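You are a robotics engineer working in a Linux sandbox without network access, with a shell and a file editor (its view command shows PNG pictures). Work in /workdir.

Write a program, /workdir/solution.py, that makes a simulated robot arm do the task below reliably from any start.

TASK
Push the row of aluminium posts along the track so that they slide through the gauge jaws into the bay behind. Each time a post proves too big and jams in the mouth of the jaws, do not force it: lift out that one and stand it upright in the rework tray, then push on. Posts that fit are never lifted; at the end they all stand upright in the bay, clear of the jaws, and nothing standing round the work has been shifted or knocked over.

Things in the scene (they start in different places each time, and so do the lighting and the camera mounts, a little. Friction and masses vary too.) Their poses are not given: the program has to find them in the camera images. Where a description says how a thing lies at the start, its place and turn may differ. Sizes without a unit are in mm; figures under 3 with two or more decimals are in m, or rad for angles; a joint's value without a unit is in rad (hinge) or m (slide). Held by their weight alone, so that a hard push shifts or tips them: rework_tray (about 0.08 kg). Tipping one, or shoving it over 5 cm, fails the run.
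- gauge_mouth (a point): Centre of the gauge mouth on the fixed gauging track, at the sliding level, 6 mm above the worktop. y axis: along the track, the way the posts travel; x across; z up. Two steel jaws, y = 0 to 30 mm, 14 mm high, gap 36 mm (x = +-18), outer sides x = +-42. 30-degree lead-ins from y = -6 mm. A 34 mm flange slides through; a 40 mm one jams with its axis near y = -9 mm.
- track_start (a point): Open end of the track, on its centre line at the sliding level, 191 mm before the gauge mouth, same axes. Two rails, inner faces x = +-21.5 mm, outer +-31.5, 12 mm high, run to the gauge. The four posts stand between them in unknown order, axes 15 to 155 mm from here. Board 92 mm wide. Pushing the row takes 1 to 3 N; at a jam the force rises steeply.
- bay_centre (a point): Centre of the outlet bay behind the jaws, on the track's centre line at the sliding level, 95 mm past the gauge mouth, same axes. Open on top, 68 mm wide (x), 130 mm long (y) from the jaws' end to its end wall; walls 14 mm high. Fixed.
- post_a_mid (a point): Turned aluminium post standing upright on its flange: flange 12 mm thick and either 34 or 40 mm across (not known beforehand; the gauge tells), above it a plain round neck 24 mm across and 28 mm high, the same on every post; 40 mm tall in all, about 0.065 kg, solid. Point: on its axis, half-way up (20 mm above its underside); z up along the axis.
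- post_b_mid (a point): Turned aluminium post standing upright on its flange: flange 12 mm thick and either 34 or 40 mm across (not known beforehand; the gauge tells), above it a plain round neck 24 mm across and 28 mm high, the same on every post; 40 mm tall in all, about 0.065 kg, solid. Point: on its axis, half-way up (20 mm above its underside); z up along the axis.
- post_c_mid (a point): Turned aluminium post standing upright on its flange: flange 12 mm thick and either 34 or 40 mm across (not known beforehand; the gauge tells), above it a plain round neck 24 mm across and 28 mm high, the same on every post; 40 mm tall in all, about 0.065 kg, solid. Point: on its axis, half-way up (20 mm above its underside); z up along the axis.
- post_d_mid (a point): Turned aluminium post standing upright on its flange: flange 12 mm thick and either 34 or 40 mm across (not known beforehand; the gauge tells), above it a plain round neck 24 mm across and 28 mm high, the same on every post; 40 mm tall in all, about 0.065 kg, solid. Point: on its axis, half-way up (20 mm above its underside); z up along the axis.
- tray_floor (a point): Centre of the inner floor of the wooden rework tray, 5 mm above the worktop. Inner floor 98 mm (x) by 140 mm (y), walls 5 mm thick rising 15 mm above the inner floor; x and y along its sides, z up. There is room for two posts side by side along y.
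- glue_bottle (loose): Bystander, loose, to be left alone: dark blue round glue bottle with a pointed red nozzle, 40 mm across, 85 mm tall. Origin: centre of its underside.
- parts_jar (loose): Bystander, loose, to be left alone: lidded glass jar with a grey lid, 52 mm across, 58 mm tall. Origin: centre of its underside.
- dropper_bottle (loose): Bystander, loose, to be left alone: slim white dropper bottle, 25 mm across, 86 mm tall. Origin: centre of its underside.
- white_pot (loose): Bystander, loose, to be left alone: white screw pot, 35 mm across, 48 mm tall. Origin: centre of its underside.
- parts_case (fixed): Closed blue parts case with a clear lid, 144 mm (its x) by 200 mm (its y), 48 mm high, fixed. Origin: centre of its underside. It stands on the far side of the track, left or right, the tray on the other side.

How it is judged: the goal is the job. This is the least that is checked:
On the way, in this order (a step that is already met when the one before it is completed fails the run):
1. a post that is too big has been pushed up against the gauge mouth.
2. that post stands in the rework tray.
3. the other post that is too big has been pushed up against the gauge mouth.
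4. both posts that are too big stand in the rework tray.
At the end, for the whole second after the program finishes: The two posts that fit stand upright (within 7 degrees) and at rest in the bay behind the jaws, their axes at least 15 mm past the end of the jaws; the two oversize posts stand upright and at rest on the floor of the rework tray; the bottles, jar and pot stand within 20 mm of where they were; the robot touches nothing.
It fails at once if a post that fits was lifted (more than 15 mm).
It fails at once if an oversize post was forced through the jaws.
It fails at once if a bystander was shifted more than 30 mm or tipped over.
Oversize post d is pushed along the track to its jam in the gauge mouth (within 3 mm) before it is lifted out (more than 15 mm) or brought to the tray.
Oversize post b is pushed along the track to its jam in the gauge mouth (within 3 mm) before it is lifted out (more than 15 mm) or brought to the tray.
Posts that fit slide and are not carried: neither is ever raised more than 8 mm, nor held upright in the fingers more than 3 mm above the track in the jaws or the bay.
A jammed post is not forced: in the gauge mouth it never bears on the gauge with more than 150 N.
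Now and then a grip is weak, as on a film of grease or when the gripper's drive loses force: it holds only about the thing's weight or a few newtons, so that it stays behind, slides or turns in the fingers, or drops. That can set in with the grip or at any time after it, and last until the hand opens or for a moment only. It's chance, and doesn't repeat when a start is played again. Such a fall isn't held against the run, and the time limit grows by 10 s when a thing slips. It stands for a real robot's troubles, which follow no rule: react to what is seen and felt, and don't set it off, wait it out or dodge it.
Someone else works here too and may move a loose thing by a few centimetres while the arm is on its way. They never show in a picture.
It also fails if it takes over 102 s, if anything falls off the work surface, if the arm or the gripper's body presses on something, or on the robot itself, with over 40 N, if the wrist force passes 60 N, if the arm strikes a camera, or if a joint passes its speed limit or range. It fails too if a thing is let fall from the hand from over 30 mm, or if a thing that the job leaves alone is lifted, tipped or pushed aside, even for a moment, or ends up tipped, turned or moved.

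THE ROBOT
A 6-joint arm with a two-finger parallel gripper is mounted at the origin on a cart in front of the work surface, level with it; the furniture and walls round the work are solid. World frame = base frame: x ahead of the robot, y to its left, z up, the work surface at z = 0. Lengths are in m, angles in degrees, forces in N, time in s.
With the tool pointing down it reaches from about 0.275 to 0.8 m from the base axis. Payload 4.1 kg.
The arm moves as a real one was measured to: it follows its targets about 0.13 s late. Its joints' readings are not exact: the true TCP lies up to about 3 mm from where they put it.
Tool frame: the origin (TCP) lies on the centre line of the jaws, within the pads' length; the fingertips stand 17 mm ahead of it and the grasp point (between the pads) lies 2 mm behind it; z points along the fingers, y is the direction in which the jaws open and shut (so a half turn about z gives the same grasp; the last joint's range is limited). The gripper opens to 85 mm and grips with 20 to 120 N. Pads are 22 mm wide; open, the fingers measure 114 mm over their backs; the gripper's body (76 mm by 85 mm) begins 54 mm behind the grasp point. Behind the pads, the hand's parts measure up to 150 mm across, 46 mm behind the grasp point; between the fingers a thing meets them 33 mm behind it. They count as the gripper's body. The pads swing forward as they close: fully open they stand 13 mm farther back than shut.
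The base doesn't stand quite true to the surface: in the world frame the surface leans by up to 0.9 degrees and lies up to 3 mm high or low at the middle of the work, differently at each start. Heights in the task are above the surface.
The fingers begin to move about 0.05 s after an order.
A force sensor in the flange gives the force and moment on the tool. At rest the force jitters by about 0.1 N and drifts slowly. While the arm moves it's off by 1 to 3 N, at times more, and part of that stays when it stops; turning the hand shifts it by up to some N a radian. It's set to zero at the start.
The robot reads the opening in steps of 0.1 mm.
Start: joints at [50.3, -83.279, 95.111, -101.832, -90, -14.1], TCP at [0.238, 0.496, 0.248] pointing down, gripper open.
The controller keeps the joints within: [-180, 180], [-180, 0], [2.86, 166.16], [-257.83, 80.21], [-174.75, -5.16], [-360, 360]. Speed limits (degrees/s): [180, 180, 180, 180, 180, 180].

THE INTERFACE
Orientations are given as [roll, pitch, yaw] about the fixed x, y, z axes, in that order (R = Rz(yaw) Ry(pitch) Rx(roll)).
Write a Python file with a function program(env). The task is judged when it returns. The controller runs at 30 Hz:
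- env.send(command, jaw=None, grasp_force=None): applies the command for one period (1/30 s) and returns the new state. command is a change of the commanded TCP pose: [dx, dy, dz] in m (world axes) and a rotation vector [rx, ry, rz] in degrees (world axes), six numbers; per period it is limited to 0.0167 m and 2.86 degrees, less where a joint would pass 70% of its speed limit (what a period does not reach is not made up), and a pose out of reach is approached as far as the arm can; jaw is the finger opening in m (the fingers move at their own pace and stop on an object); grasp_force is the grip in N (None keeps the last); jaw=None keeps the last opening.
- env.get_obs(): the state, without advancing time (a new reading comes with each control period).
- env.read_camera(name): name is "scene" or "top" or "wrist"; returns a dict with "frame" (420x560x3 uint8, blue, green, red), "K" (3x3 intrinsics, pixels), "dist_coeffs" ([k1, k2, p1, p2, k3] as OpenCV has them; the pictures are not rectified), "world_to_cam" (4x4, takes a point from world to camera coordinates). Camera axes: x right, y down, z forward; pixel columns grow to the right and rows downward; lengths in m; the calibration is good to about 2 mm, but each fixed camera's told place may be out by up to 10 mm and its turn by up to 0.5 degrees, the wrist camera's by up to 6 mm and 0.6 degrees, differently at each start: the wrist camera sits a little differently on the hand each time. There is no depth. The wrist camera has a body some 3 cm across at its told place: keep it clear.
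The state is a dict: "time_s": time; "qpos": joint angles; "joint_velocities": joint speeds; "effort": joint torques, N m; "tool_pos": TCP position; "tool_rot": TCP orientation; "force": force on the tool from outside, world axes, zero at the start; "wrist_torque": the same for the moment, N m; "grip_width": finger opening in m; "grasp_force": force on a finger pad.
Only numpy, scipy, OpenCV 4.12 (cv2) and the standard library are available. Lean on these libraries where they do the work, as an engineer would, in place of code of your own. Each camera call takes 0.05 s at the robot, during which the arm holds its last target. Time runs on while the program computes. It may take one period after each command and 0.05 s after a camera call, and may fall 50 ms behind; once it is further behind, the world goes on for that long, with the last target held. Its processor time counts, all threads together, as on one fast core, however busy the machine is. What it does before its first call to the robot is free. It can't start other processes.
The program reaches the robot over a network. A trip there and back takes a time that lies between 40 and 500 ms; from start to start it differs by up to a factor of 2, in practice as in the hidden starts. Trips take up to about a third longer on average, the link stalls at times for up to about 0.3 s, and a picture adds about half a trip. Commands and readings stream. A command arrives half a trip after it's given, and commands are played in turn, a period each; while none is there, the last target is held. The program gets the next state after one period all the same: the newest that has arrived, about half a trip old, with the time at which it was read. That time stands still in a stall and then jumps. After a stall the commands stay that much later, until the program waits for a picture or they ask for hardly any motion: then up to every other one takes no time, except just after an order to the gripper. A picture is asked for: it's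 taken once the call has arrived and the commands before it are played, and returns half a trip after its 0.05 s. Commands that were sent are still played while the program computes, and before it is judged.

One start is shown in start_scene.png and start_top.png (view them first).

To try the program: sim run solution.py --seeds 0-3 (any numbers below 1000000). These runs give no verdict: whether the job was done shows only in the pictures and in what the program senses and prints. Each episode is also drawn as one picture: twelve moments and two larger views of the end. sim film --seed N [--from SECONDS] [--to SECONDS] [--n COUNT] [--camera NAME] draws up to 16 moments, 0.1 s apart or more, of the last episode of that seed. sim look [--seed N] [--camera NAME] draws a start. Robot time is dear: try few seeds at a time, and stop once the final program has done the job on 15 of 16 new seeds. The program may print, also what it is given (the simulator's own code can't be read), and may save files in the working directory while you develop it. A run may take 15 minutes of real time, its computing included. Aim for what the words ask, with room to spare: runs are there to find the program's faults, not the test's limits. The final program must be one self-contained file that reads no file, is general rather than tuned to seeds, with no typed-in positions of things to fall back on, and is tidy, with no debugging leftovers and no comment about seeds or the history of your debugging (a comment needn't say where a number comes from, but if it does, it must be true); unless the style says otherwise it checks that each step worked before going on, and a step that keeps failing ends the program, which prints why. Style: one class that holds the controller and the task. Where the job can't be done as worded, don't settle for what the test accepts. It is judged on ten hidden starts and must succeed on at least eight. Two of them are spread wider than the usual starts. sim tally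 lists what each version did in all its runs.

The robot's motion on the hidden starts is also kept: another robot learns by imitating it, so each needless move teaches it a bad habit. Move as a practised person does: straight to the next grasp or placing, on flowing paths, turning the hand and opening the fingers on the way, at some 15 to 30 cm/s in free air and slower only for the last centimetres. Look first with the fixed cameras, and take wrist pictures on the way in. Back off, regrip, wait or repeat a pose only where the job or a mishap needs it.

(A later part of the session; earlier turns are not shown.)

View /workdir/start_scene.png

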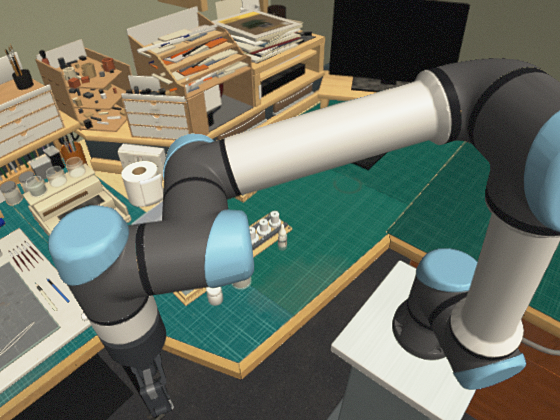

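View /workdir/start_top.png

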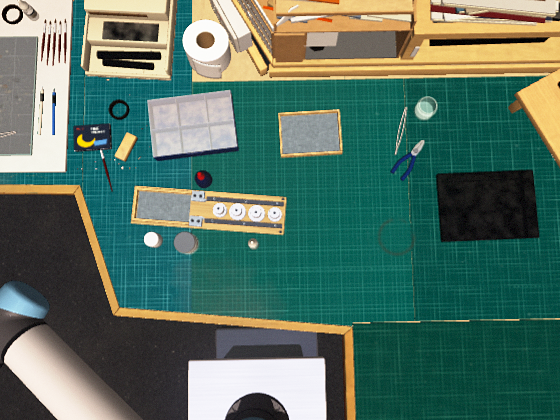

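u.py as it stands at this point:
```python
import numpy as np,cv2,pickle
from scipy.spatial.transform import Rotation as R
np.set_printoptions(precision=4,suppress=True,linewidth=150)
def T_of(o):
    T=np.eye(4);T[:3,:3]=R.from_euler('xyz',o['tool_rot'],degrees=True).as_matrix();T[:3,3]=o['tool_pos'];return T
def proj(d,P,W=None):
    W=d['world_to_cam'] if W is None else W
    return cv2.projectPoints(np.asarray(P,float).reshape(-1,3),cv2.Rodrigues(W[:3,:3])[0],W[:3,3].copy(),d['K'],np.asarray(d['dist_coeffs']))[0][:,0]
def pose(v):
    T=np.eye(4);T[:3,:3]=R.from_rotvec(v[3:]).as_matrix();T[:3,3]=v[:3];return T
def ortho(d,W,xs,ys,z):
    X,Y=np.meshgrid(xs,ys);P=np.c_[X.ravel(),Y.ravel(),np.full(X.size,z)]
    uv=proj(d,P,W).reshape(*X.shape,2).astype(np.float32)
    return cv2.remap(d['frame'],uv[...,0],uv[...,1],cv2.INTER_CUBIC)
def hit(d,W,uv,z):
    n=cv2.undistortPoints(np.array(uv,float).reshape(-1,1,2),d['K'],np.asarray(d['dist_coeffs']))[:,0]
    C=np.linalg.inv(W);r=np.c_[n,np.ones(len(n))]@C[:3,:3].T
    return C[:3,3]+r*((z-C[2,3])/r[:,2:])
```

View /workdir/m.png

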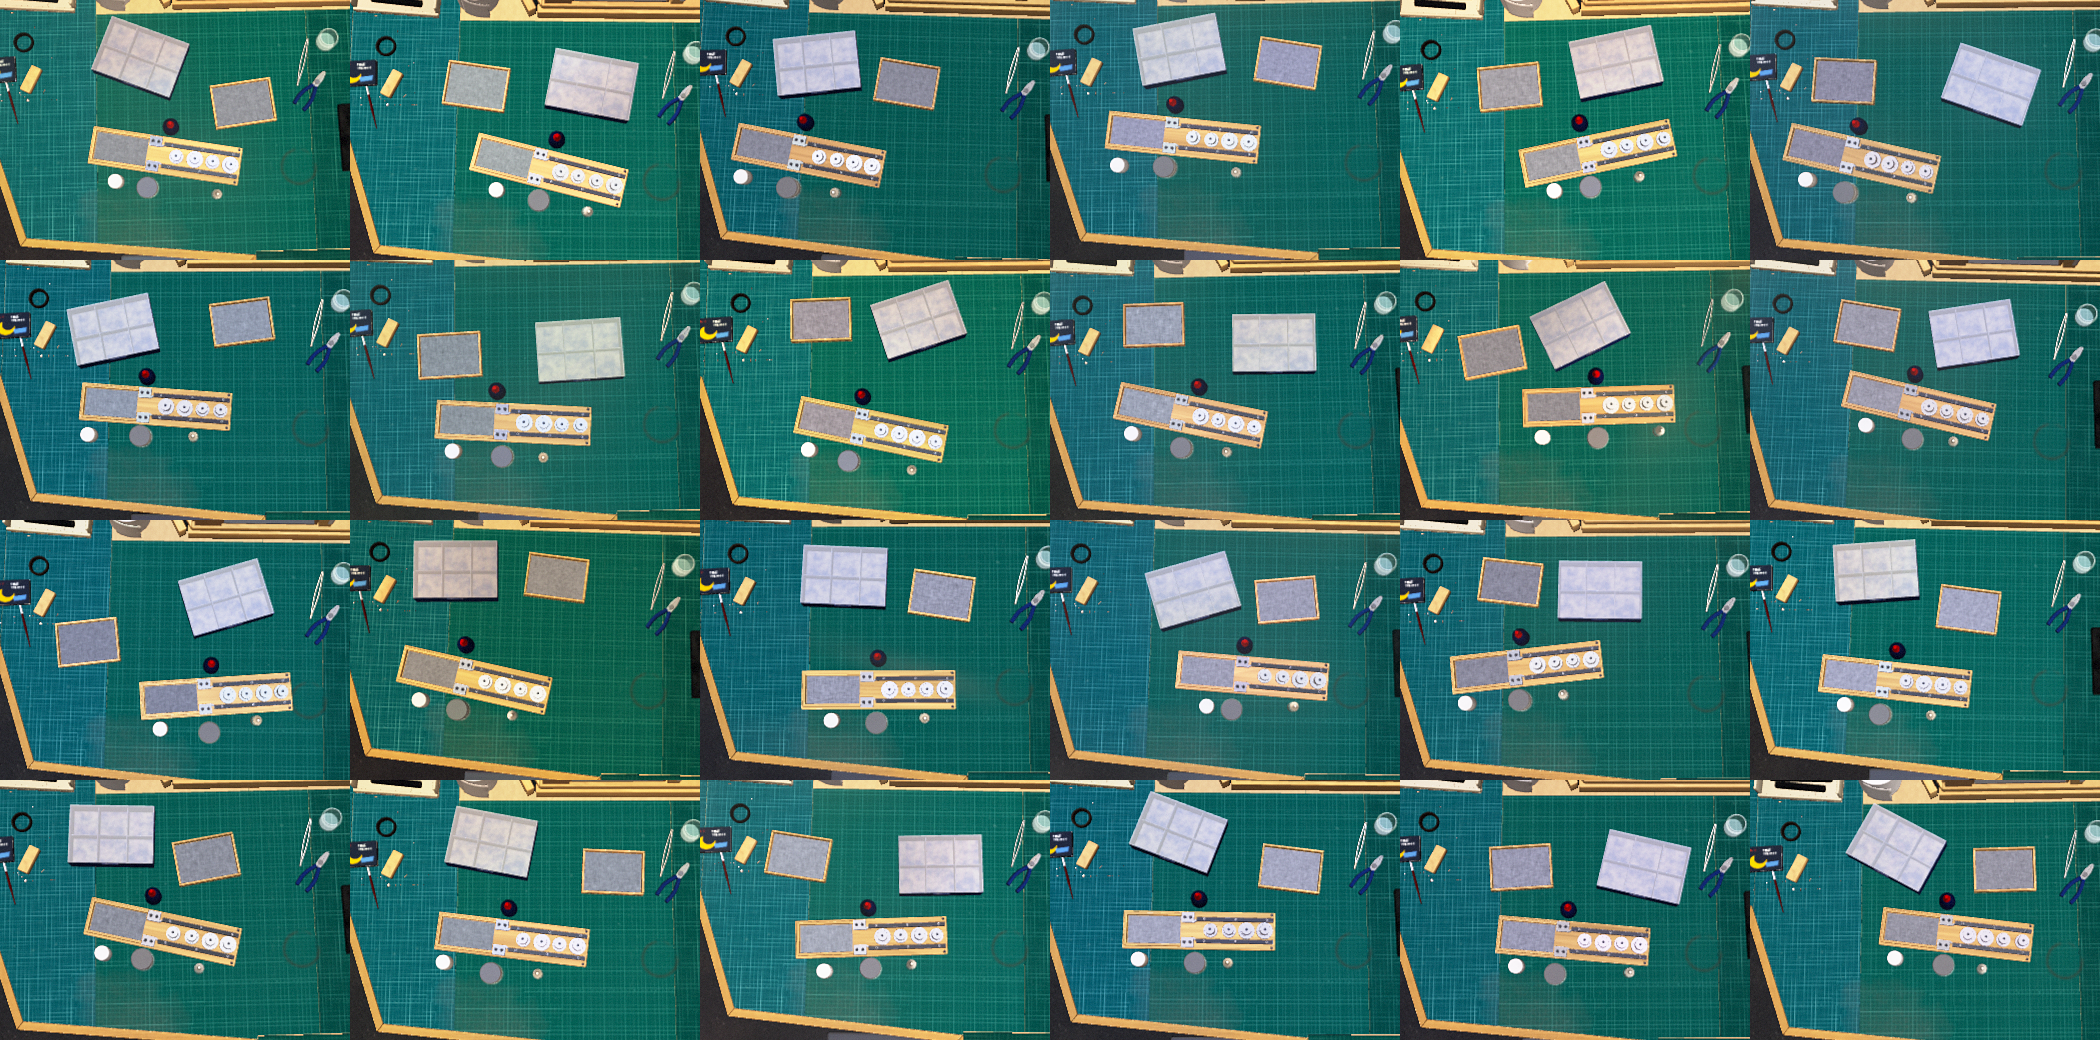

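```bash
cd /workdir; cat > solution.py <<'E'
"""Push a row of posts through a gauge and stand the ones that jam in the rework tray.

The hand points down throughout, with the wrist camera on the bay's side and the
fingers opening across the track.  Shut, they push the last flange of the row; open,
they take a jammed post by its neck.  Lengths are in m, forces in N.
"""
from collections import deque
from types import SimpleNamespace

import cv2
import numpy as np
from scipy.linalg import block_diag
from scipy.ndimage import gaussian_filter1d, map_coordinates
from scipy.optimize import least_squares
from scipy.spatial.transform import Rotation

MM = 1e-3
DT = 1 / 30
UP = np.array([0.0, 0.0, 1.0])

# Track frame: origin in the gauge mouth at the sliding level, y the way the posts travel.
SLIDING_LEVEL = 6 * MM
JAM_Y = -8.7 * MM
BAY_Y = 57 * MM                 # the last post is pushed to here
BAY_MIN_Y = 50 * MM             # and counts as in the bay from here on
SCREWS = [(kind, np.array([side * x, y, z]) * MM) for side in (-1, 1) for kind, x, y, z in (
    ("jaw", 30, 22, 14.8), ("jaw", 30, 8, 14.8), ("rail", 26.5, -26, 12.5),
    ("rail", 26.5, -102, 12.5), ("rail", 26.5, -177, 12.5), ("board", 40, -188.5, 0.5))]

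# Tray frame: origin in the middle of its floor.
TRAY_LEVEL = 5 * MM
TRAY_HALF = np.array([54, 75]) * MM
TRAY_WALL = 15 * MM

POST_HEIGHT = 40 * MM
FLANGE_HEIGHT = 12 * MM
SMALL_R, LARGE_R = 17 * MM, 20 * MM

# Tool frame.
TIP = 17 * MM                   # shut fingertips ahead of the TCP
PAD_HALF_WIDTH = 11 * MM
PAD_STRIP = 5.2 * MM            # width of the light strip on a pad's side
PAD_STRIP_CENTRE = 4.0 * MM     # its middle, from the gripping face
OPENING = 44 * MM
GRIP_FORCE = 20

# Heights of the fingertips above the level a post stands on.
PUSH_HEIGHT = 5.5 * MM
GRIP_HEIGHT = 19 * MM
HOVER_HEIGHT = 55 * MM
CARRY_HEIGHT = 72 * MM
SURVEY_HEIGHT = 160 * MM

FREE_SPEED, NEAR_SPEED, PUSH_SPEED, CREEP_SPEED = 0.28, 0.10, 0.07, 0.012
ACCELERATION = 0.8
JAM_FORCE, TOUCH_FORCE, BUMP_FORCE = 6.0, 3.0, 14.0
TRIES = 4

# Round marks, as rings from the outside in: (outer radius, brightness).
MARKS = {"jaw": ((6.0 * MM, 1.0), (3.6 * MM, 0.3), (1.8 * MM, 0.0)),
         "rail": ((4.2 * MM, 0.2), (2.8 * MM, 1.0), (1.2 * MM, 0.0)),
         "board": ((4.8 * MM, 1.0), (2.9 * MM, 0.3), (1.4 * MM, 0.0)),
         "post": ((9.5 * MM, 1.0), (2.6 * MM, 0.0))}

# Plans seen from above, in mm: (x0, x1, y0, y1, shade) with mat -1, grey 0 and wood 1.
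TRACK_PLAN = ((-54, 54, -203, 176, -1), (-46, 46, -195, 168, 1), (-33, 33, 32, 160, 0),
              (-42, -18, 0, 30, 0), (18, 42, 0, 30, 0), (-31.5, 31.5, -191, -6, 0),
              (-21.5, 21.5, -191, -6, 0.4))
TRAY_PLAN = ((-64, 64, -85, 85, -1), (-54, 54, -75, 75, 1), (-48, 48, -69, 69, 0))


class GaugeJob:
    """Arm controller, vision and task sequence."""

    def __init__(self, env):
        self.env = env
        self.obs = env.get_obs()
        self.pos = np.array(self.obs["tool_pos"], float)       # commanded TCP pose
        self.rot = Rotation.from_euler("xyz", self.obs["tool_rot"], degrees=True)
        self.forces = deque([np.array(self.obs["force"], float)], maxlen=12)
        self.told_mount = self.mount = None     # wrist camera in the tool frame
        self.track = self.tray = None           # their frames in the world
        self.covariance = None                  # of the errors of mount and track
        self.obstacles = None                   # points of things round the work, track frame
        self.row = []                           # posts on the track, the last one first
        self.reworked = 0

    # ------------------------------------------------------------------ geometry

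    @staticmethod
    def frame(position=(0, 0, 0), rotvec=(0, 0, 0)):
        T = np.eye(4)
        T[:3, :3] = cv2.Rodrigues(np.array(rotvec, float))[0]
        T[:3, 3] = position
        return T

    @staticmethod
    def to_world(T, points):
        return np.asarray(points, float) @ T[:3, :3].T + T[:3, 3]

    @staticmethod
    def to_local(T, points):
        return (np.asarray(points, float) - T[:3, 3]) @ T[:3, :3]

    @staticmethod
    def yaw(T):
        return np.arctan2(T[1, 0], T[0, 0])

    @staticmethod
    def tip_reach(opening):
        """How far the fingertips stand ahead of the TCP; the pads swing on a link."""
        link, offset = 57.5 * MM, 5.7 * MM
        return TIP + np.sqrt(link**2 - (opening / 2 - offset)**2) - np.sqrt(link**2 - offset**2)

    def tcp(self, T, x, y, tip_height):
        """TCP position that puts the fingertips at a point of the frame T."""
        return self.to_world(T, [x, y, tip_height]) + TIP * UP

    def along_track(self):
        return Rotation.from_euler("xyz", [np.pi, 0, self.yaw(self.track) + np.pi / 2])

    # ------------------------------------------------------------------ motion

    def step(self, pos=None, rot=None, jaw=None):
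        pos = self.pos if pos is None else np.array(pos, float)
        rot = self.rot if rot is None else rot
        command = np.r_[pos - self.pos, (rot * self.rot.inv()).as_rotvec(degrees=True)]
        self.obs = self.env.send(command, jaw=jaw, grasp_force=None if jaw is None else GRIP_FORCE)
        self.pos, self.rot = pos, rot
        self.forces.append(np.array(self.obs["force"], float))

    def force(self, count=2):
        return np.median(list(self.forces)[-count:], axis=0)

    def move(self, *legs, rot=None, stop=None):
        """Flow through legs (point, speed, corner radius[, opening ordered as the leg begins]).

        Returns False if the hand bumped into something or stop() cut the move short.
        """
        corners = [self.pos] + [np.asarray(leg[0], float) for leg in legs]
        path, limit, leg_of = [self.pos], [0.0], [0]
        for i, (_, speed, radius, *_) in enumerate(legs):
            corner = corners[i + 1]
            ahead = corners[min(i + 2, len(legs))] - corner
            behind = path[-1] - corner
            back, onward = np.linalg.norm(behind), np.linalg.norm(ahead)
            radius = min(radius, back, 0.6 * onward)
            entry = corner + behind * radius / max(back, 1e-9)
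            leave = corner + ahead * radius / max(onward, 1e-9)
            u = np.linspace(0, 1, 25)[1:, None]
            piece = np.vstack([np.linspace(path[-1], entry, int(back / MM) + 4)[1:],
                               (1 - u)**2 * entry + 2 * u * (1 - u) * corner + u**2 * leave])
            path += list(piece)
            limit += [speed] * len(piece)
            leg_of += [i] * len(piece)
        keep = np.r_[True, np.linalg.norm(np.diff(path, axis=0), axis=1) > 1e-7]
        path, speed, leg_of = np.array(path)[keep], np.array(limit)[keep], np.array(leg_of)[keep]
        if len(path) < 3:
            return True

        ds = np.linalg.norm(np.diff(path, axis=0), axis=1)
        arc = np.r_[0, np.cumsum(ds)]
        bend = np.linalg.norm(np.diff(np.diff(path, axis=0) / ds[:, None], axis=0), axis=1) / ds[1:]
        squared = speed**2
        squared[1:-1] = np.minimum(squared[1:-1], ACCELERATION / np.maximum(bend, 1e-6))
        squared[-1] = 0
        ramp = 2 * ACCELERATION * arc
        squared = np.minimum(np.minimum.accumulate(squared - ramp) + ramp,
                             np.minimum.accumulate((squared + ramp)[::-1])[::-1] - ramp)
        speed = np.sqrt(np.maximum(squared, 0))
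        times = np.r_[0, np.cumsum(2 * ds / (speed[1:] + speed[:-1]))]
        turn = np.zeros(3) if rot is None else (rot * self.rot.inv()).as_rotvec()
        times *= max(1.0, np.linalg.norm(turn) / np.radians(40) / times[-1])
        done = np.interp(np.arange(-3, times[-1] / DT + 4) * DT, times, arc)
        done = np.convolve(done, np.ones(4) / 4, "valid")[1:]

        first_rot, rest = self.rot, self.force(6)
        orders = [(i, leg[3]) for i, leg in enumerate(legs) if len(leg) > 3]
        for count, s in enumerate(done, 1):
            jaw = orders.pop(0)[1] if orders and np.interp(s, arc, leg_of) >= orders[0][0] else None
            u = count / len(done)
            self.step([np.interp(s, arc, axis) for axis in path.T],
                      Rotation.from_rotvec(turn * u * u * (3 - 2 * u)) * first_rot, jaw)
            if np.linalg.norm(self.force() - rest) > BUMP_FORCE:
                self.give_way()
                return False
            if stop is not None and stop():
                return False
        return True

    def give_way(self):
        """Take the command back to where the hand was felt to be stopped."""
        felt = np.array(self.obs["tool_pos"])
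        count = int(np.linalg.norm(felt - self.pos) / (10 * MM)) + 1
        for pos in np.linspace(self.pos, felt, count + 1)[1:]:
            self.step(pos)

    def creep(self, direction, distance, threshold, lead):
        """Feel the way forward; True as soon as something resists with the threshold force.

        The command never runs more than `lead` ahead of the newest reading, so the
        overshoot stays small whatever the link's delay.
        """
        start, gone, rest = self.pos, 0.0, self.force(12)
        for _ in range(int(12 / DT)):
            reached = (self.obs["tool_pos"] - start) @ direction
            if reached < -0.5 * MM:
                rest = self.force(12)
            if (rest - self.force()) @ direction > threshold:
                return True
            if reached > distance - 0.2 * MM:
                break
            gone = max(gone, min(gone + CREEP_SPEED * DT, max(reached, 0) + lead, distance))
            self.step(start + gone * direction)
        return False

    def set_fingers(self, opening, done):
        """Order an opening and wait until done(width) holds and the fingers are at rest."""
        widths = deque(maxlen=3)
        self.step(jaw=opening)
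        for _ in range(int(2.5 / DT)):
            seen = self.obs["time_s"]
            self.step()
            if self.obs["time_s"] > seen:
                widths.append(self.obs["grip_width"])
            if len(widths) == 3 and np.ptp(widths) < 0.3 * MM and done(widths[-1]):
                return True
        return False

    def holding(self):
        return 20 * MM < self.obs["grip_width"] < 28 * MM

    # ------------------------------------------------------------------ pictures

    def picture(self, name="wrist"):
        if name == "wrist":
            for _ in range(3):      # the arm trails its commands
                self.step()
        raw = self.env.read_camera(name)
        self.obs = self.env.get_obs()
        pic = SimpleNamespace(image=raw["frame"].astype(np.float32), K=np.array(raw["K"], float),
                              dist=np.array(raw["dist_coeffs"], float), tool=None,
                              camera=np.linalg.inv(raw["world_to_cam"]))
        if name == "wrist":
            if self.mount is None:
                tool = self.frame(self.pos, self.rot.as_rotvec())
                self.told_mount = self.mount = np.linalg.inv(tool) @ pic.camera
            pic.tool = pic.camera @ np.linalg.inv(self.told_mount)
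        return pic

    def view(self, pic, T):
        """Transform from the frame T to the picture's camera."""
        return np.linalg.inv(pic.camera if pic.tool is None else pic.tool @ self.mount) @ T

    def project(self, pic, view, points):
        inside = self.to_world(view, points).reshape(-1, 3)
        pixels = cv2.projectPoints(inside, np.zeros(3), np.zeros(3), pic.K, pic.dist)[0]
        return pixels.reshape(np.shape(points)[:-1] + (2,))

    def rectify(self, pic, T, centre, half, pitch):
        """The picture mapped on the plane z = centre[2] of T; columns run with x, rows with y."""
        view = self.view(pic, T)
        cells = np.round(np.asarray(half) * np.ones(2) / pitch).astype(int)
        corner = np.asarray(centre, float) - np.r_[cells * pitch, 0]
        to_ray = np.c_[view[:3, :2] * pitch, self.to_world(view, corner)]
        maps = cv2.initUndistortRectifyMap(pic.K, pic.dist, None, np.linalg.inv(to_ray),
                                           tuple(int(n) for n in 2 * cells + 1), cv2.CV_32FC1)
        return cv2.remap(pic.image, *maps, cv2.INTER_LINEAR), corner

    @staticmethod
    def shade(image):
        """-1 on the cutting mat, 1 on wood, 0 on anything colourless."""
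        b, g, r = np.moveaxis(image, -1, 0)
        return (np.clip((r - b) / (r + b + 10) / 0.2, 0, 1)
                - np.clip((g - r) / (g + r + 10) / 0.2, 0, 1))

    @staticmethod
    def peak(score):
        """Highest point of a score map as (column, row) to a fraction of a cell, and its value."""
        _, best, _, (col, row) = cv2.minMaxLoc(score)
        place = np.array([col, row], float)
        for axis, line in enumerate((score[row, max(col - 1, 0):col + 2],
                                     score[max(row - 1, 0):row + 2, col])):
            if len(line) == 3:
                place[axis] += 0.5 * (line[2] - line[0]) / max(2 * line[1] - line[0] - line[2], 1e-9)
        return place, best

    def match_plan(self, pic, plan, guess, height, reach, turns, pitch):
        """Frame near `guess` in which the picture looks most like the plan, and how much so."""
        x0, x1, y0, y1, _ = plan[0]
        centre, half = np.array([x0 + x1, y0 + y1]) / 2 * MM, np.array([x1 - x0, y1 - y0]) / 2 * MM
        fine = np.zeros((y1 - y0, x1 - x0), np.float32)
        for a, b, c, d, value in plan:
            fine[round(c - y0):round(d - y0), round(a - x0):round(b - x0)] = value
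        cells = 2 * np.round(half / pitch).astype(int) + 1
        template = cv2.warpAffine(cv2.blur(fine, (int(pitch / MM) | 1,) * 2),
                                  np.c_[np.eye(2) * MM / pitch,
                                        (cells - 1) / 2 - (half - MM / 2) / pitch],
                                  tuple(int(n) for n in cells), borderMode=cv2.BORDER_REPLICATE)
        best = (guess, -1.0)
        for turn in np.radians(turns):
            T = guess @ self.frame(rotvec=turn * UP)
            image, corner = self.rectify(pic, T, np.r_[centre, height], half + reach, pitch)
            place, score = self.peak(cv2.matchTemplate(self.shade(image), template, cv2.TM_CCOEFF_NORMED))
            if score > best[1]:
                shift = corner[:2] + (place + (cells - 1) / 2) * pitch - centre
                best = (T @ self.frame(np.r_[shift, 0]), score)
        return best

    def find_marks(self, pic, T, kind, centre, reach, least=0.7, most=1):
        """Up to `most` round marks of a kind on the plane of `centre`, within reach of it."""
        pitch = (0.6 if kind == "post" else 0.3) * MM
        size = round(MARKS[kind][0][0] / pitch * 0.8)
        distance = np.hypot(*np.mgrid[-size:size + 1, -size:size + 1]) * pitch
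        template = np.full(distance.shape, MARKS[kind][0][1], np.float32)
        for radius, value in MARKS[kind][1:]:
            template += np.clip((radius - distance) / pitch + 0.5, 0, 1) * (value - template)
        template = cv2.GaussianBlur(template, (0, 0), 0.5 * MM / pitch)
        image, corner = self.rectify(pic, T, centre, np.asarray(reach) + size * pitch, pitch)
        grey = image.mean(axis=2)
        score = cv2.matchTemplate(grey, template, cv2.TM_CCOEFF_NORMED)
        score[cv2.matchTemplate(grey, template, cv2.TM_CCOEFF) < 25 * template.var() * template.size] = 0
        marks = []
        while len(marks) < most:
            place, value = self.peak(score)
            if value < least:
                break
            marks.append(corner + np.r_[(place + size) * pitch, 0])
            cv2.circle(score, tuple(int(n) for n in place), 2 * size, 0, -1)
        return marks

    def find_edges(self, pic, T, points, normals, reach, weights):
        """Where the weighted colour falls fastest along each normal: offsets and strengths."""
        offsets = np.linspace(-reach, reach, 41)
        probes = np.asarray(points)[:, None] + offsets[:, None] * np.asarray(normals)[:, None]
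        pixels = self.project(pic, self.view(pic, T), probes)
        profile = map_coordinates(pic.image @ np.float32(weights), [pixels[..., 1], pixels[..., 0]],
                                  order=1, cval=np.nan)
        spacing = offsets[1] - offsets[0]
        fall = -gaussian_filter1d(profile, 0.4 * MM / spacing, axis=1, order=1) * MM / spacing
        fall[np.isnan(fall).any(axis=1)] = 0
        found = [self.peak(line[None]) for line in fall]
        return (np.array([place[0] * spacing - reach for place, _ in found]),
                np.array([strength for _, strength in found]))

    # ------------------------------------------------------------------ measuring

    def adjust(self, residuals):
        """Correct the camera mount and the track's frame; residuals(mount, track) is in pixels."""
        whiten = np.linalg.inv(np.linalg.cholesky(self.covariance))

        def moved(v):
            return self.mount @ self.frame(v[:3], v[3:6]), self.track @ self.frame(v[6:9], v[9:])

        def errors(v):
            misfit = residuals(*moved(v)).ravel() / 0.3
            return np.r_[misfit / (1 + (misfit / 3)**2)**0.25, whiten @ v]

        fit = least_squares(errors, np.zeros(12), x_scale=1e-3, max_nfev=15, ftol=1e-4)
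        self.mount, self.track = moved(fit.x)
        self.covariance = np.linalg.inv(fit.jac.T @ fit.jac)

    def calibrate_on_pads(self, pic):
        """Find where the wrist camera really sits, from the tips of the pads' light strips."""
        side_plane = np.eye(4)      # x along the jaws' travel, y along the fingers
        side_plane[:3] = [[0, 0, 1, PAD_HALF_WIDTH], [1, 0, 0, 0], [0, 1, 0, 0]]
        T, pitch, opening = pic.tool @ side_plane, 0.2 * MM, self.obs["grip_width"]
        width, border, length = round(PAD_STRIP / pitch), 7, 100
        template = np.pad(np.ones((length, width), np.float32), ((0, 0), (border, border)))
        tips, pixels = [], []
        for side in (-1, 1):
            tip = np.array([side * (opening / 2 + PAD_STRIP_CENTRE), self.tip_reach(opening), 0])
            image, corner = self.rectify(pic, T, tip - [0, 12 * MM, 0], (15 * MM, 42 * MM), pitch)
            place, score = self.peak(cv2.matchTemplate(image.min(axis=2), template, cv2.TM_CCOEFF_NORMED))
            if score < 0.6:
                raise RuntimeError("the wrist camera does not show the pads")
            col, row = int(place[0]) + border, int(place[1]) + length // 2
            strip = image[row:, col + 6:col + width - 6].mean(axis=1)
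            change = np.linalg.norm(np.gradient(gaussian_filter1d(strip, 2, axis=0), axis=0), axis=1)
            first = int(np.argmax(change > 0.4 * change.max()))
            end = row + first + self.peak(change[None, first:first + 12])[0][0]
            seen = corner + np.array([col + (width - 1) / 2, end, 0]) * pitch
            along = seen - np.outer(np.arange(2, 9), [0, MM, 0])
            sides = [np.median(self.find_edges(pic, T, along + [s * PAD_STRIP / 2, 0, 0],
                                               [[s, 0, 0]], 1.5 * MM, (0, 0, 1))[0]) for s in (-1, 1)]
            seen[0] += (sides[1] - sides[0]) / 2
            tips.append(tip)
            pixels.append(self.project(pic, self.view(pic, T), seen))
        self.adjust(lambda mount, _: self.project(pic, np.linalg.inv(mount) @ side_plane, tips) - pixels)

    def refine_track(self, pic, reach=4 * MM):
        """Fit the track's frame to its screws; returns how many of them were seen."""
        known, pixels = [], []
        for kind, screw in SCREWS:
            for mark in self.find_marks(pic, self.track, kind, screw, reach):
                known.append(screw)
                pixels.append(self.project(pic, self.view(pic, self.track), mark))
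        if len(known) >= 2:
            self.covariance[6:9, 6:9] += np.eye(3) * (0.4 * MM)**2    # joint errors vary with pose
            self.adjust(lambda mount, track: self.project(
                pic, np.linalg.inv(pic.tool @ mount) @ track, known) - pixels)
        return len(known)

    def refine_tray(self, pic):
        """Find the tray anew, wherever it has been moved, and fit its frame to its outline."""
        tray, score = self.match_plan(pic, TRAY_PLAN, self.tray, TRAY_WALL, 70 * MM,
                                      range(-24, 25, 4), 3 * MM)
        if score < 0.45:
            return False
        for reach in (7 * MM, 2.5 * MM):
            eye = np.linalg.inv(self.view(pic, tray))[:3, 3]
            points, normals = [], []
            for axis, side in ((0, -1), (0, 1), (1, -1), (1, 1)):
                outer_face_shows = side * eye[axis] > TRAY_HALF[axis]
                for share in np.linspace(-0.9, 0.9, 12):
                    point = np.r_[share * TRAY_HALF, -TRAY_LEVEL if outer_face_shows else TRAY_WALL]
                    point[axis] = side * TRAY_HALF[axis]
                    points.append(point)
                    normals.append(side * np.eye(3)[axis])
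            points, normals = np.array(points), np.array(normals)
            offsets, strength = self.find_edges(pic, tray, points, normals, reach, (0, -1, 1))
            good = strength > max(8, 0.5 * np.percentile(strength, 80))
            if good.sum() < 14:
                return False
            points, normals = points[good], normals[good]
            rays = points + offsets[good, None] * normals - eye

            def errors(v):
                shifted = self.frame(v[:3], v[3] * UP)
                on_edge = self.to_world(shifted, points)
                seen = eye + rays * ((on_edge[:, 2] - eye[2]) / rays[:, 2])[:, None]
                gaps = np.sum((seen - on_edge) * (normals @ shifted[:3, :3].T), axis=1)
                return np.r_[gaps / (0.3 * MM), v[:3] / (5 * MM)]

            v = least_squares(errors, np.zeros(4), loss="soft_l1", x_scale=1e-3, max_nfev=20).x
            tray = tray @ self.frame(v[:3], v[3] * UP)
        self.tray = tray
        return True

    def find_posts(self, pic, T, centre, reach):
        """Axes (x, y) of the upright posts on the level z = 0 of T, by the dots on their tops."""
        marks = self.find_marks(pic, T, "post", np.r_[centre, POST_HEIGHT], reach, 0.8, 6)
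        return [mark[:2] for mark in marks]

    def posts_on_track(self, pic):
        found = self.find_posts(pic, self.track, (0, -15 * MM), (22 * MM, 185 * MM))
        return sorted((p for p in found if abs(p[0]) < 8 * MM or p[1] > 35 * MM), key=lambda p: p[1])

    def flange_radius(self, pic, axis):
        angles = np.radians([a + b for a in (0, 180) for b in range(-30, 31, 6)])
        normals = np.c_[np.cos(angles), np.sin(angles), 0 * angles]
        middle = (SMALL_R + LARGE_R) / 2
        offsets, _ = self.find_edges(pic, self.track, np.r_[axis, FLANGE_HEIGHT] + middle * normals,
                                     normals, 3.2 * MM, (1, 0, 0))
        return middle + np.mean(np.median(offsets.reshape(2, -1), axis=1))

    def look_at_track(self):
        """Update the track's frame and the posts in sight; returns those that were seen."""
        pic = self.picture()
        self.refine_track(pic)
        seen = []
        for axis in self.posts_on_track(pic):
            post = min(self.row, key=lambda p: abs(p.y - axis[1]))
            if abs(post.y - axis[1]) < 17 * MM:
                post.x, post.y = axis
                seen.append(post)
        return seen

    # ------------------------------------------------------------------ the task

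    def locate_from_above(self):
        """Rough frames of track and tray, and what stands round them, from the top camera."""
        pic = self.picture("top")
        found = []
        for name, plan, level, turns in (("track", TRACK_PLAN, SLIDING_LEVEL, range(0, 360, 5)),
                                         ("tray", TRAY_PLAN, TRAY_LEVEL, range(-90, 90, 6))):
            T, _ = self.match_plan(pic, plan, self.frame((0.55, 0, level)), 8 * MM, 0.3, turns, 4 * MM)
            T, score = self.match_plan(pic, plan, T, 8 * MM, 15 * MM, range(-4, 5), 2 * MM)
            if score < 0.6:
                raise RuntimeError(f"the top camera does not show the {name}")
            found.append(T)
        self.track, self.tray = found

        pitch = 3 * MM
        image, corner = self.rectify(pic, self.track, (0, 0, 30 * MM), 0.36, pitch)
        rows, cols = np.nonzero(cv2.morphologyEx(np.uint8(self.shade(image) > -0.4), cv2.MORPH_OPEN,
                                                 np.ones((4, 4), np.uint8)))
        points = corner + np.c_[cols, rows, 0 * rows] * pitch
        in_tray = self.to_local(self.tray, self.to_world(self.track, points))[:, :2]
        keep = (abs(points[:, 0]) > 54 * MM) & (abs(in_tray) > TRAY_HALF + 12 * MM).any(axis=1)
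        self.obstacles = points[keep, :2]

    def survey(self):
        """Look from above, then measure track and posts closely on the way to the row's end."""
        self.locate_from_above()
        self.covariance = np.diag(np.r_[[3.5 * MM] * 3, [np.radians(0.35)] * 3,
                                        15 * MM, 15 * MM, 3 * MM, np.radians([0.6, 0.6, 2])]**2)
        self.calibrate_on_pads(self.picture())
        rough = self.track
        self.move((self.tcp(rough, 0, -85 * MM, SURVEY_HEIGHT), FREE_SPEED, 0), rot=self.along_track())
        for _ in range(TRIES):
            pic = self.picture()
            self.track, _ = self.match_plan(pic, TRACK_PLAN, self.track, 8 * MM, 35 * MM,
                                            np.arange(-3, 3.1, 1), 2 * MM)
            screws = self.refine_track(pic, 6 * MM)
            axes = self.posts_on_track(pic)
            if screws >= 7 and len(axes) == 4:
                break
            self.move((self.tcp(self.track, 0, -90 * MM, self.pos[2]), FREE_SPEED, 0))
        else:
            raise RuntimeError("the wrist camera does not show the track with its four posts")
        shift = self.track[:3, 3] - rough[:3, 3]       # the top camera's error, common to both
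        self.tray = self.frame(self.tray[:3, 3] + shift, self.yaw(self.tray) * UP)
        for axis in axes:
            large = self.flange_radius(pic, axis) > SMALL_R + 1.2 * MM
            self.row.append(SimpleNamespace(x=axis[0], y=axis[1], radius=LARGE_R if large else SMALL_R))

    def shove(self, face):
        """Book a push of the fingers' face up to y = face: the posts close up ahead of it."""
        for post in self.row:
            post.y = max(post.y, face + post.radius)
            face = post.y + post.radius

    def pusher(self, face, height=PUSH_HEIGHT, x=0.0):
        return self.tcp(self.track, x, face - PAD_HALF_WIDTH, height)

    def push_row(self):
        """Push until a post jams, which is returned, or until all are in the bay."""
        last = self.row[0]
        gap = 7 * MM
        hover = self.pusher(last.y - last.radius - gap, HOVER_HEIGHT)
        self.travel(hover, 0.0)
        if last not in self.look_at_track():
            raise RuntimeError("the last post of the row is not where it was left")
        behind = last.y - last.radius - gap
        legs = [(self.pusher(behind, HOVER_HEIGHT - 12 * MM), NEAR_SPEED, 6 * MM),
                (self.pusher(behind), NEAR_SPEED, 4 * MM)]
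        forward = self.track[:3, 1]
        for index in reversed(range(len(self.row))):
            post = self.row[index]
            if post.radius < LARGE_R or post.y > 0:
                continue
            jam = JAM_Y - post.radius - sum(2 * p.radius for p in self.row[:index])
            self.move(*legs, (self.pusher(jam - 2.5 * MM), PUSH_SPEED, 0))
            legs = []
            jammed = self.creep(forward, 9 * MM, JAM_FORCE, 1.2 * MM)
            face = self.to_local(self.track, self.obs["tool_pos"] - TIP * UP)[1] + PAD_HALF_WIDTH
            print(f"jam {jammed} at {(face - jam) / MM:.2f}")
            self.shove(face)
            if jammed:
                return post
        self.move(*legs, (self.pusher(BAY_Y - last.radius), PUSH_SPEED, 0))
        self.shove(BAY_Y - last.radius)
        return None

    def withdraw(self):
        """Legs that take the fingers off the flange they pushed and up above the posts."""
        face = self.to_local(self.track, self.pos - TIP * UP)[1] + PAD_HALF_WIDTH - 5 * MM
        return [(self.pusher(face, PUSH_HEIGHT + MM), NEAR_SPEED, 3 * MM),
                (self.pusher(face, HOVER_HEIGHT + 3 * MM), FREE_SPEED, 14 * MM)]

    def route(self, goal):
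        """Via points from here to the goal that keep the hand clear of what stands about."""
        ends = self.to_local(self.track, [self.pos, goal])
        a, b = ends[:, :2]
        across = np.array([a[1] - b[1], b[0] - a[0]]) / max(np.linalg.norm(b - a), 1e-9)

        def clearance(p, q):
            share = np.clip((self.obstacles - p) @ (q - p) / max((q - p) @ (q - p), 1e-9), 0, 1)
            return np.linalg.norm(self.obstacles - p - share[:, None] * (q - p), axis=1).min(initial=1)

        wanted = min(38 * MM, 0.9 * clearance(a, a), 0.9 * clearance(b, b))
        if clearance(a, b) >= wanted:
            return []
        vias = [a + share * (b - a) + across * side * MM
                for share in (0.15, 0.3, 0.5, 0.7, 0.85) for side in range(-90, 91, 12)]
        for via in sorted(vias, key=lambda v: np.linalg.norm(v - a) + np.linalg.norm(v - b)):
            if min(clearance(a, via), clearance(via, b)) >= wanted:
                return [self.to_world(self.track, np.r_[via, max(ends[1, 2], CARRY_HEIGHT + TIP)])]
        return [np.r_[end[:2], 0.125 + TIP] for end in (self.pos, goal)]

    def travel(self, goal, opening):
        """Go to a point above the posts with the empty hand."""
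        if self.pos[2] > goal[2] + 0.06:
            vias = []
        else:
            vias = self.route(goal)
        legs = [(point, FREE_SPEED, 30 * MM) for point in vias + [goal]]
        legs[0] += (opening,)
        self.move(*legs, rot=self.along_track())

    def free_spot(self, posts):
        """Place in the tray for the next post: the end away from the gauge is filled first."""
        mouth = self.to_local(self.tray, self.track[:3, 3])
        far = -1 if mouth[1] > 0 else 1
        spots = np.array([(x, far * y) for x in (0, 14, -14) for y in (31, -31, 38, -38)]) * MM
        room = [min([np.linalg.norm(spot - post) for post in posts] + [54 * MM]) for spot in spots]
        return spots[int(np.argmax(room))]

    def rework(self, post):
        """Lift the jammed post out and stand it in the tray."""
        self.move(*self.withdraw(), (self.tcp(self.track, 0, JAM_Y, HOVER_HEIGHT), FREE_SPEED, 0, OPENING))
        if post not in self.look_at_track():
            raise RuntimeError("no post in the mouth")
        print(f"post at {post.x / MM:.2f} {post.y / MM:.2f}")
        self.move((self.tcp(self.track, post.x, post.y, GRIP_HEIGHT), NEAR_SPEED, 0))
        self.set_fingers(0.0, lambda width: width < OPENING - 8 * MM)
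        self.row.remove(post)
        spot = self.free_spot(self.in_tray)
        goal = self.tcp(self.tray, *spot, CARRY_HEIGHT)
        lift = self.tcp(self.track, post.x, post.y, CARRY_HEIGHT + 3 * MM)
        if not self.move((lift, 0.2, 14 * MM), *[(p, FREE_SPEED, 30 * MM) for p in self.route(goal) + [goal]],
                         stop=lambda: not self.holding()):
            self.picture()
            raise RuntimeError("lost")
        pic = self.picture()
        print("tray", self.refine_tray(pic))
        dots = self.find_marks(pic, pic.tool, "post", (0, 0, TIP + GRIP_HEIGHT - POST_HEIGHT), (20 * MM, 4 * MM))
        print("dots", np.array(dots) / MM)
        self.move((self.tcp(self.tray, *spot, CARRY_HEIGHT - 25 * MM), NEAR_SPEED * 1.5, 15 * MM),
                  (self.tcp(self.tray, *spot, GRIP_HEIGHT + 3 * MM), NEAR_SPEED, 0))
        touched = self.creep(-UP, 7 * MM, TOUCH_FORCE, 1.2 * MM)
        print("touch", touched, (self.to_local(self.tray, self.obs["tool_pos"])[2] - TIP - GRIP_HEIGHT) / MM)
        self.set_fingers(OPENING, lambda width: width > 32 * MM)
        self.move((self.tcp(self.tray, *spot, CARRY_HEIGHT), 0.2, 0))
        self.in_tray = self.find_posts(self.picture(), self.tray, (0, 0), TRAY_HALF - 15 * MM)
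        print("in tray", np.array(self.in_tray) / MM, spot / MM)

    def run(self):
        self.in_tray = []
        self.survey()
        print([(round(p.y / MM, 1), p.radius) for p in self.row])
        while self.row and self.row[0].y < BAY_MIN_Y:
            post = self.push_row()
            if post is not None:
                self.rework(post)
        self.move(*self.withdraw())
        print(self.look_at_track())


def program(env):
    try:
        GaugeJob(env).run()
    except RuntimeError as reason:
        print(f"Stopped: {reason}")
E
cat > off.py <<'E'
from u import *
import solution as s, time, glob
from types import SimpleNamespace as NS
S,L=pickle.load(open('d/p1.pkl','rb'))
class Env:
    def __init__(s): s.o=S[0][2]; s.d=None
    def get_obs(s): return s.o
    def send(s,*a,**k): return s.o
    def read_camera(s,n): return s.d
e=Env();j=s.GaugeJob(e)
ims=[]
for f in sorted(glob.glob('d/top_*.png'))+[f'pics/look_{i}.png' for i in range(1,7)]+['start_top.png',None]:
    e.d=dict(S[0][1]); 
    if f: e.d['frame']=cv2.imread(f)
    t=time.process_time();j.locate_from_above();t=time.process_time()-t
    im=e.d['frame'].copy()
    for T,P in((j.track,[[-46,-195,0],[46,-195,0],[46,168,0],[0,0,0],[-46,168,0]]),(j.tray,[[-54,-75,15],[54,-75,15],[54,75,15],[-54,75,15]])):
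        cv2.polylines(im,[proj(e.d,j.to_world(T,np.array(P)/1e3)).round().astype(np.int32)],True,(0,0,255))
    for p in proj(e.d,j.to_world(j.track,np.c_[j.obstacles,np.full(len(j.obstacles),.03)]))[::3].astype(int):
        cv2.circle(im,tuple(p),0,(255,0,255))
    ims.append(im[70:330,90:440]);print(f,round(t,2),j.track[:2,3],np.degrees(j.yaw(j.track)).round(),j.tray[:2,3])
cv2.imwrite('m.png',np.vstack([np.hstack(ims[i:i+6]) for i in range(0,30,6)]))
j.covariance = np.diag(np.r_[[3.5e-3] * 3, [np.radians(0.35)] * 3,.015,.015,.003, np.radians([0.6, 0.6, 2])]**2)
w=[x for x in S if x[0]=='wrist']
def pic(i):
    e.d=w[i][1];e.o=w[i][2];return j.picture()
def show():
    D=np.linalg.inv(j.told_mount)@j.mount;print('mount',(j.mount-j.told_mount)[:3,3]*1e3,np.degrees(R.from_matrix(D[:3,:3]).as_rotvec()),'track',j.track[:3,3]*1e3,np.degrees(R.from_matrix(j.track[:3,:3]).as_rotvec()))
j.calibrate_on_pads(pic(0));show()
p=pic(1);j.track,sc=j.match_plan(p,s.TRACK_PLAN,j.track,.008,.035,np.arange(-3,3.1,1),.002);print(sc);show()
for i in(1,2,3):
    p=pic(i);print(j.refine_track(p,.006));show()
    for k,c in s.SCREWS: print(k,c*1e3,[(m-c)[:2]*1e3 for m in j.find_marks(p,j.track,k,c,.003)])
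    print([(a*1e3,round(j.flange_radius(p,a)*1e3,2)) for a in j.posts_on_track(p)])
print(j.tray[:3,3]);print(j.refine_tray(pic(4)),j.tray[:3,3])
E
python3 off.py
```

View /workdir/m.png

```text
d/top_10.png 0.2 [0.4842 0.0316] -9.0 [ 0.6085 -0.1675]
d/top_11.png 0.17 [ 0.4515 -0.0491] -14.0 [0.6505 0.1139]
d/top_12.png 0.18 [0.4858 0.1667] -11.0 [ 0.6563 -0.0808]
d/top_13.png 0.19 [0.5279 0.1097] -6.0 [ 0.7068 -0.1557]
d/top_14.png 0.21 [ 0.4859 -0.0456] 12.0 [0.6487 0.1542]
d/top_15.png 0.2 [0.4794 0.1593] -13.0 [0.6635 0.1916]
d/top_16.png 0.2 [0.505  0.0547] -4.0 [ 0.7097 -0.1654]
d/top_17.png 0.2 [0.4658 0.0362] -3.0 [0.6283 0.1779]
d/top_18.png 0.21 [0.4523 0.0179] -11.0 [0.7157 0.1282]
d/top_19.png 0.21 [0.4862 0.0908] -11.0 [0.7032 0.1696]
d/top_20.png 0.2 [ 0.5052 -0.0474] 2.0 [0.6349 0.1958]
d/top_21.png 0.2 [0.5097 0.0235] -13.0 [0.7015 0.1361]
d/top_22.png 0.19 [ 0.4325 -0.0888] 4.0 [0.5628 0.2055]
d/top_23.png 0.19 [0.4757 0.1294] -13.0 [ 0.7211 -0.0804]
d/top_24.png 0.2 [ 0.4486 -0.0001] 0.0 [ 0.6768 -0.165 ]
d/top_25.png 0.21 [ 0.483  -0.0567] -5.0 [ 0.6655 -0.1528]
d/top_26.png 0.2 [0.5012 0.1241] 6.0 [0.7097 0.153 ]
d/top_27.png 0.19 [0.4708 0.0794] -6.0 [ 0.6418 -0.1089]
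d/top_28.png 0.18 [0.495  0.0376] -12.0 [ 0.6678 -0.079 ]
d/top_29.png 0.18 [0.4752 0.0393] -7.0 [ 0.6357 -0.2164]
d/top_30.png 0.18 [0.4774 0.0175] 2.0 [0.6752 0.182 ]
d/top_31.png 0.18 [0.4948 0.0706] -1.0 [ 0.6433 -0.1627]
d/top_32.png 0.18 [0.4718 0.0132] -5.0 [0.6479 0.127 ]
d/top_33.png 0.18 [ 0.4866 -0.0659] -7.0 [ 0.6419 -0.1956]
pics/look_1.png 0.18 [0.491  0.0667] -14.0 [ 0.6649 -0.1859]
pics/look_2.png 0.18 [0.433  0.1718] 14.0 [ 0.6206 -0.0676]
pics/look_3.png 0.18 [0.5307 0.0785] -10.0 [ 0.6558 -0.09  ]
pics/look_4.png 0.18 [ 0.5008 -0.0123] 3.0 [ 0.676  -0.1698]
pics/look_5.png 0.17 [ 0.4791 -0.0321] -10.0 [ 0.6357 -0.1382]
pics/look_6.png 0.18 [ 0.4872 -0.0278] -5.0 [0.6478 0.1119]
start_top.png 0.18 [0.5203 0.1431] -4.0 [ 0.7065 -0.1135]
None 0.17 [0.491  0.0667] -14.0 [ 0.6649 -0.1859]
mount [ 2.5807 -2.3695  4.8849] [0.1178 0.0384 0.5005] track [491.0487  66.7342   6.    ] [  0.   0. -14.]
0.728269100189209
mount [ 2.5807 -2.3695  4.8849] [0.1178 0.0384 0.5005] track [483.7252  69.2919   6.    ] [  0.   0. -14.]
12
mount [ 2.5824 -2.5809  4.8784] [0.119  0.1139 0.4882] track [483.4435  67.5154   3.5697] [  0.1194   0.2954 -13.6151]
jaw [-30.   22.   14.8] [array([-0.2179, -0.1966])]
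jaw [-30.    8.   14.8] [array([-0.2528, -0.3147])]
rail [-26.5 -26.   12.5] [array([-0.3275,  0.3101])]
rail [ -26.5 -102.    12.5] [array([-0.2851,  0.5336])]
rail [ -26.5 -177.    12.5] [array([-0.2683,  0.0332])]
board [ -40.  -188.5    0.5] [array([-0.0631, -0.3195])]
jaw [30.  22.  14.8] [array([ 0.2938, -0.2293])]
jaw [30.   8.  14.8] [array([ 0.2423, -0.3199])]
rail [ 26.5 -26.   12.5] [array([0.3087, 0.3241])]
rail [  26.5 -102.    12.5] [array([0.2795, 0.6059])]
rail [  26.5 -177.    12.5] [array([0.2225, 0.2105])]
board [  40.  -188.5    0.5] [array([ 0.0784, -0.1556])]
[(array([  -0.2688, -169.9422]), np.float64(20.08)), (array([  -0.7345, -127.3341]), np.float64(16.9)), (array([  0.1735, -84.6423]), np.float64(16.94)), (array([ -0.9089, -39.9058]), np.float64(20.02))]
6
mount [ 2.6167 -2.7358  4.9044] [0.1024 0.1685 0.4749] track [483.8468  68.7338   4.5181] [ -0.0497   0.3081 -13.5842]
jaw [-30.   22.   14.8] []
jaw [-30.    8.   14.8] []
rail [-26.5 -26.   12.5] []
rail [ -26.5 -102.    12.5] [array([-0.2461,  0.502 ])]
rail [ -26.5 -177.    12.5] [array([-0.1568,  0.0268])]
board [ -40.  -188.5    0.5] [array([ 0.1206, -0.663 ])]
jaw [30.  22.  14.8] []
jaw [30.   8.  14.8] []
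rail [ 26.5 -26.   12.5] []
rail [  26.5 -102.    12.5] [array([0.2682, 0.4866])]
rail [  26.5 -177.    12.5] [array([0.1562, 0.0725])]
board [  40.  -188.5    0.5] [array([-0.0957, -0.6029])]
[(array([  -0.2033, -170.44  ]), np.float64(19.85)), (array([  -0.7223, -127.9599]), np.float64(16.76)), (array([  0.1112, -85.4163]), np.float64(16.82))]
7
mount [ 2.5995 -2.7443  4.8949] [0.1103 0.1715 0.4743] track [483.9602  68.626    4.8554] [ -0.0502   0.3081 -13.6013]
jaw [-30.   22.   14.8] []
jaw [-30.    8.   14.8] []
rail [-26.5 -26.   12.5] [array([-0.2052, -0.1116])]
rail [ -26.5 -102.    12.5] [array([-0.1503,  0.209 ])]
rail [ -26.5 -177.    12.5] [array([-0.1812,  0.0592])]
board [ -40.  -188.5    0.5] [array([ 0.1904, -0.2198])]
jaw [30.  22.  14.8] []
jaw [30.   8.  14.8] []
rail [ 26.5 -26.   12.5] [array([ 0.411 , -0.0938])]
rail [  26.5 -102.    12.5] [array([0.2917, 0.2819])]
rail [  26.5 -177.    12.5] []
board [  40.  -188.5    0.5] [array([-0.2335, -0.0982])]
[(array([  -0.7573, -127.6368]), np.float64(16.72)), (array([  0.0488, -85.2715]), np.float64(16.76)), (array([ -0.9156, -40.7285]), np.float64(19.83))]
[ 0.6649 -0.1859  0.005 ]
True [ 0.6593 -0.1818  0.0027]
```

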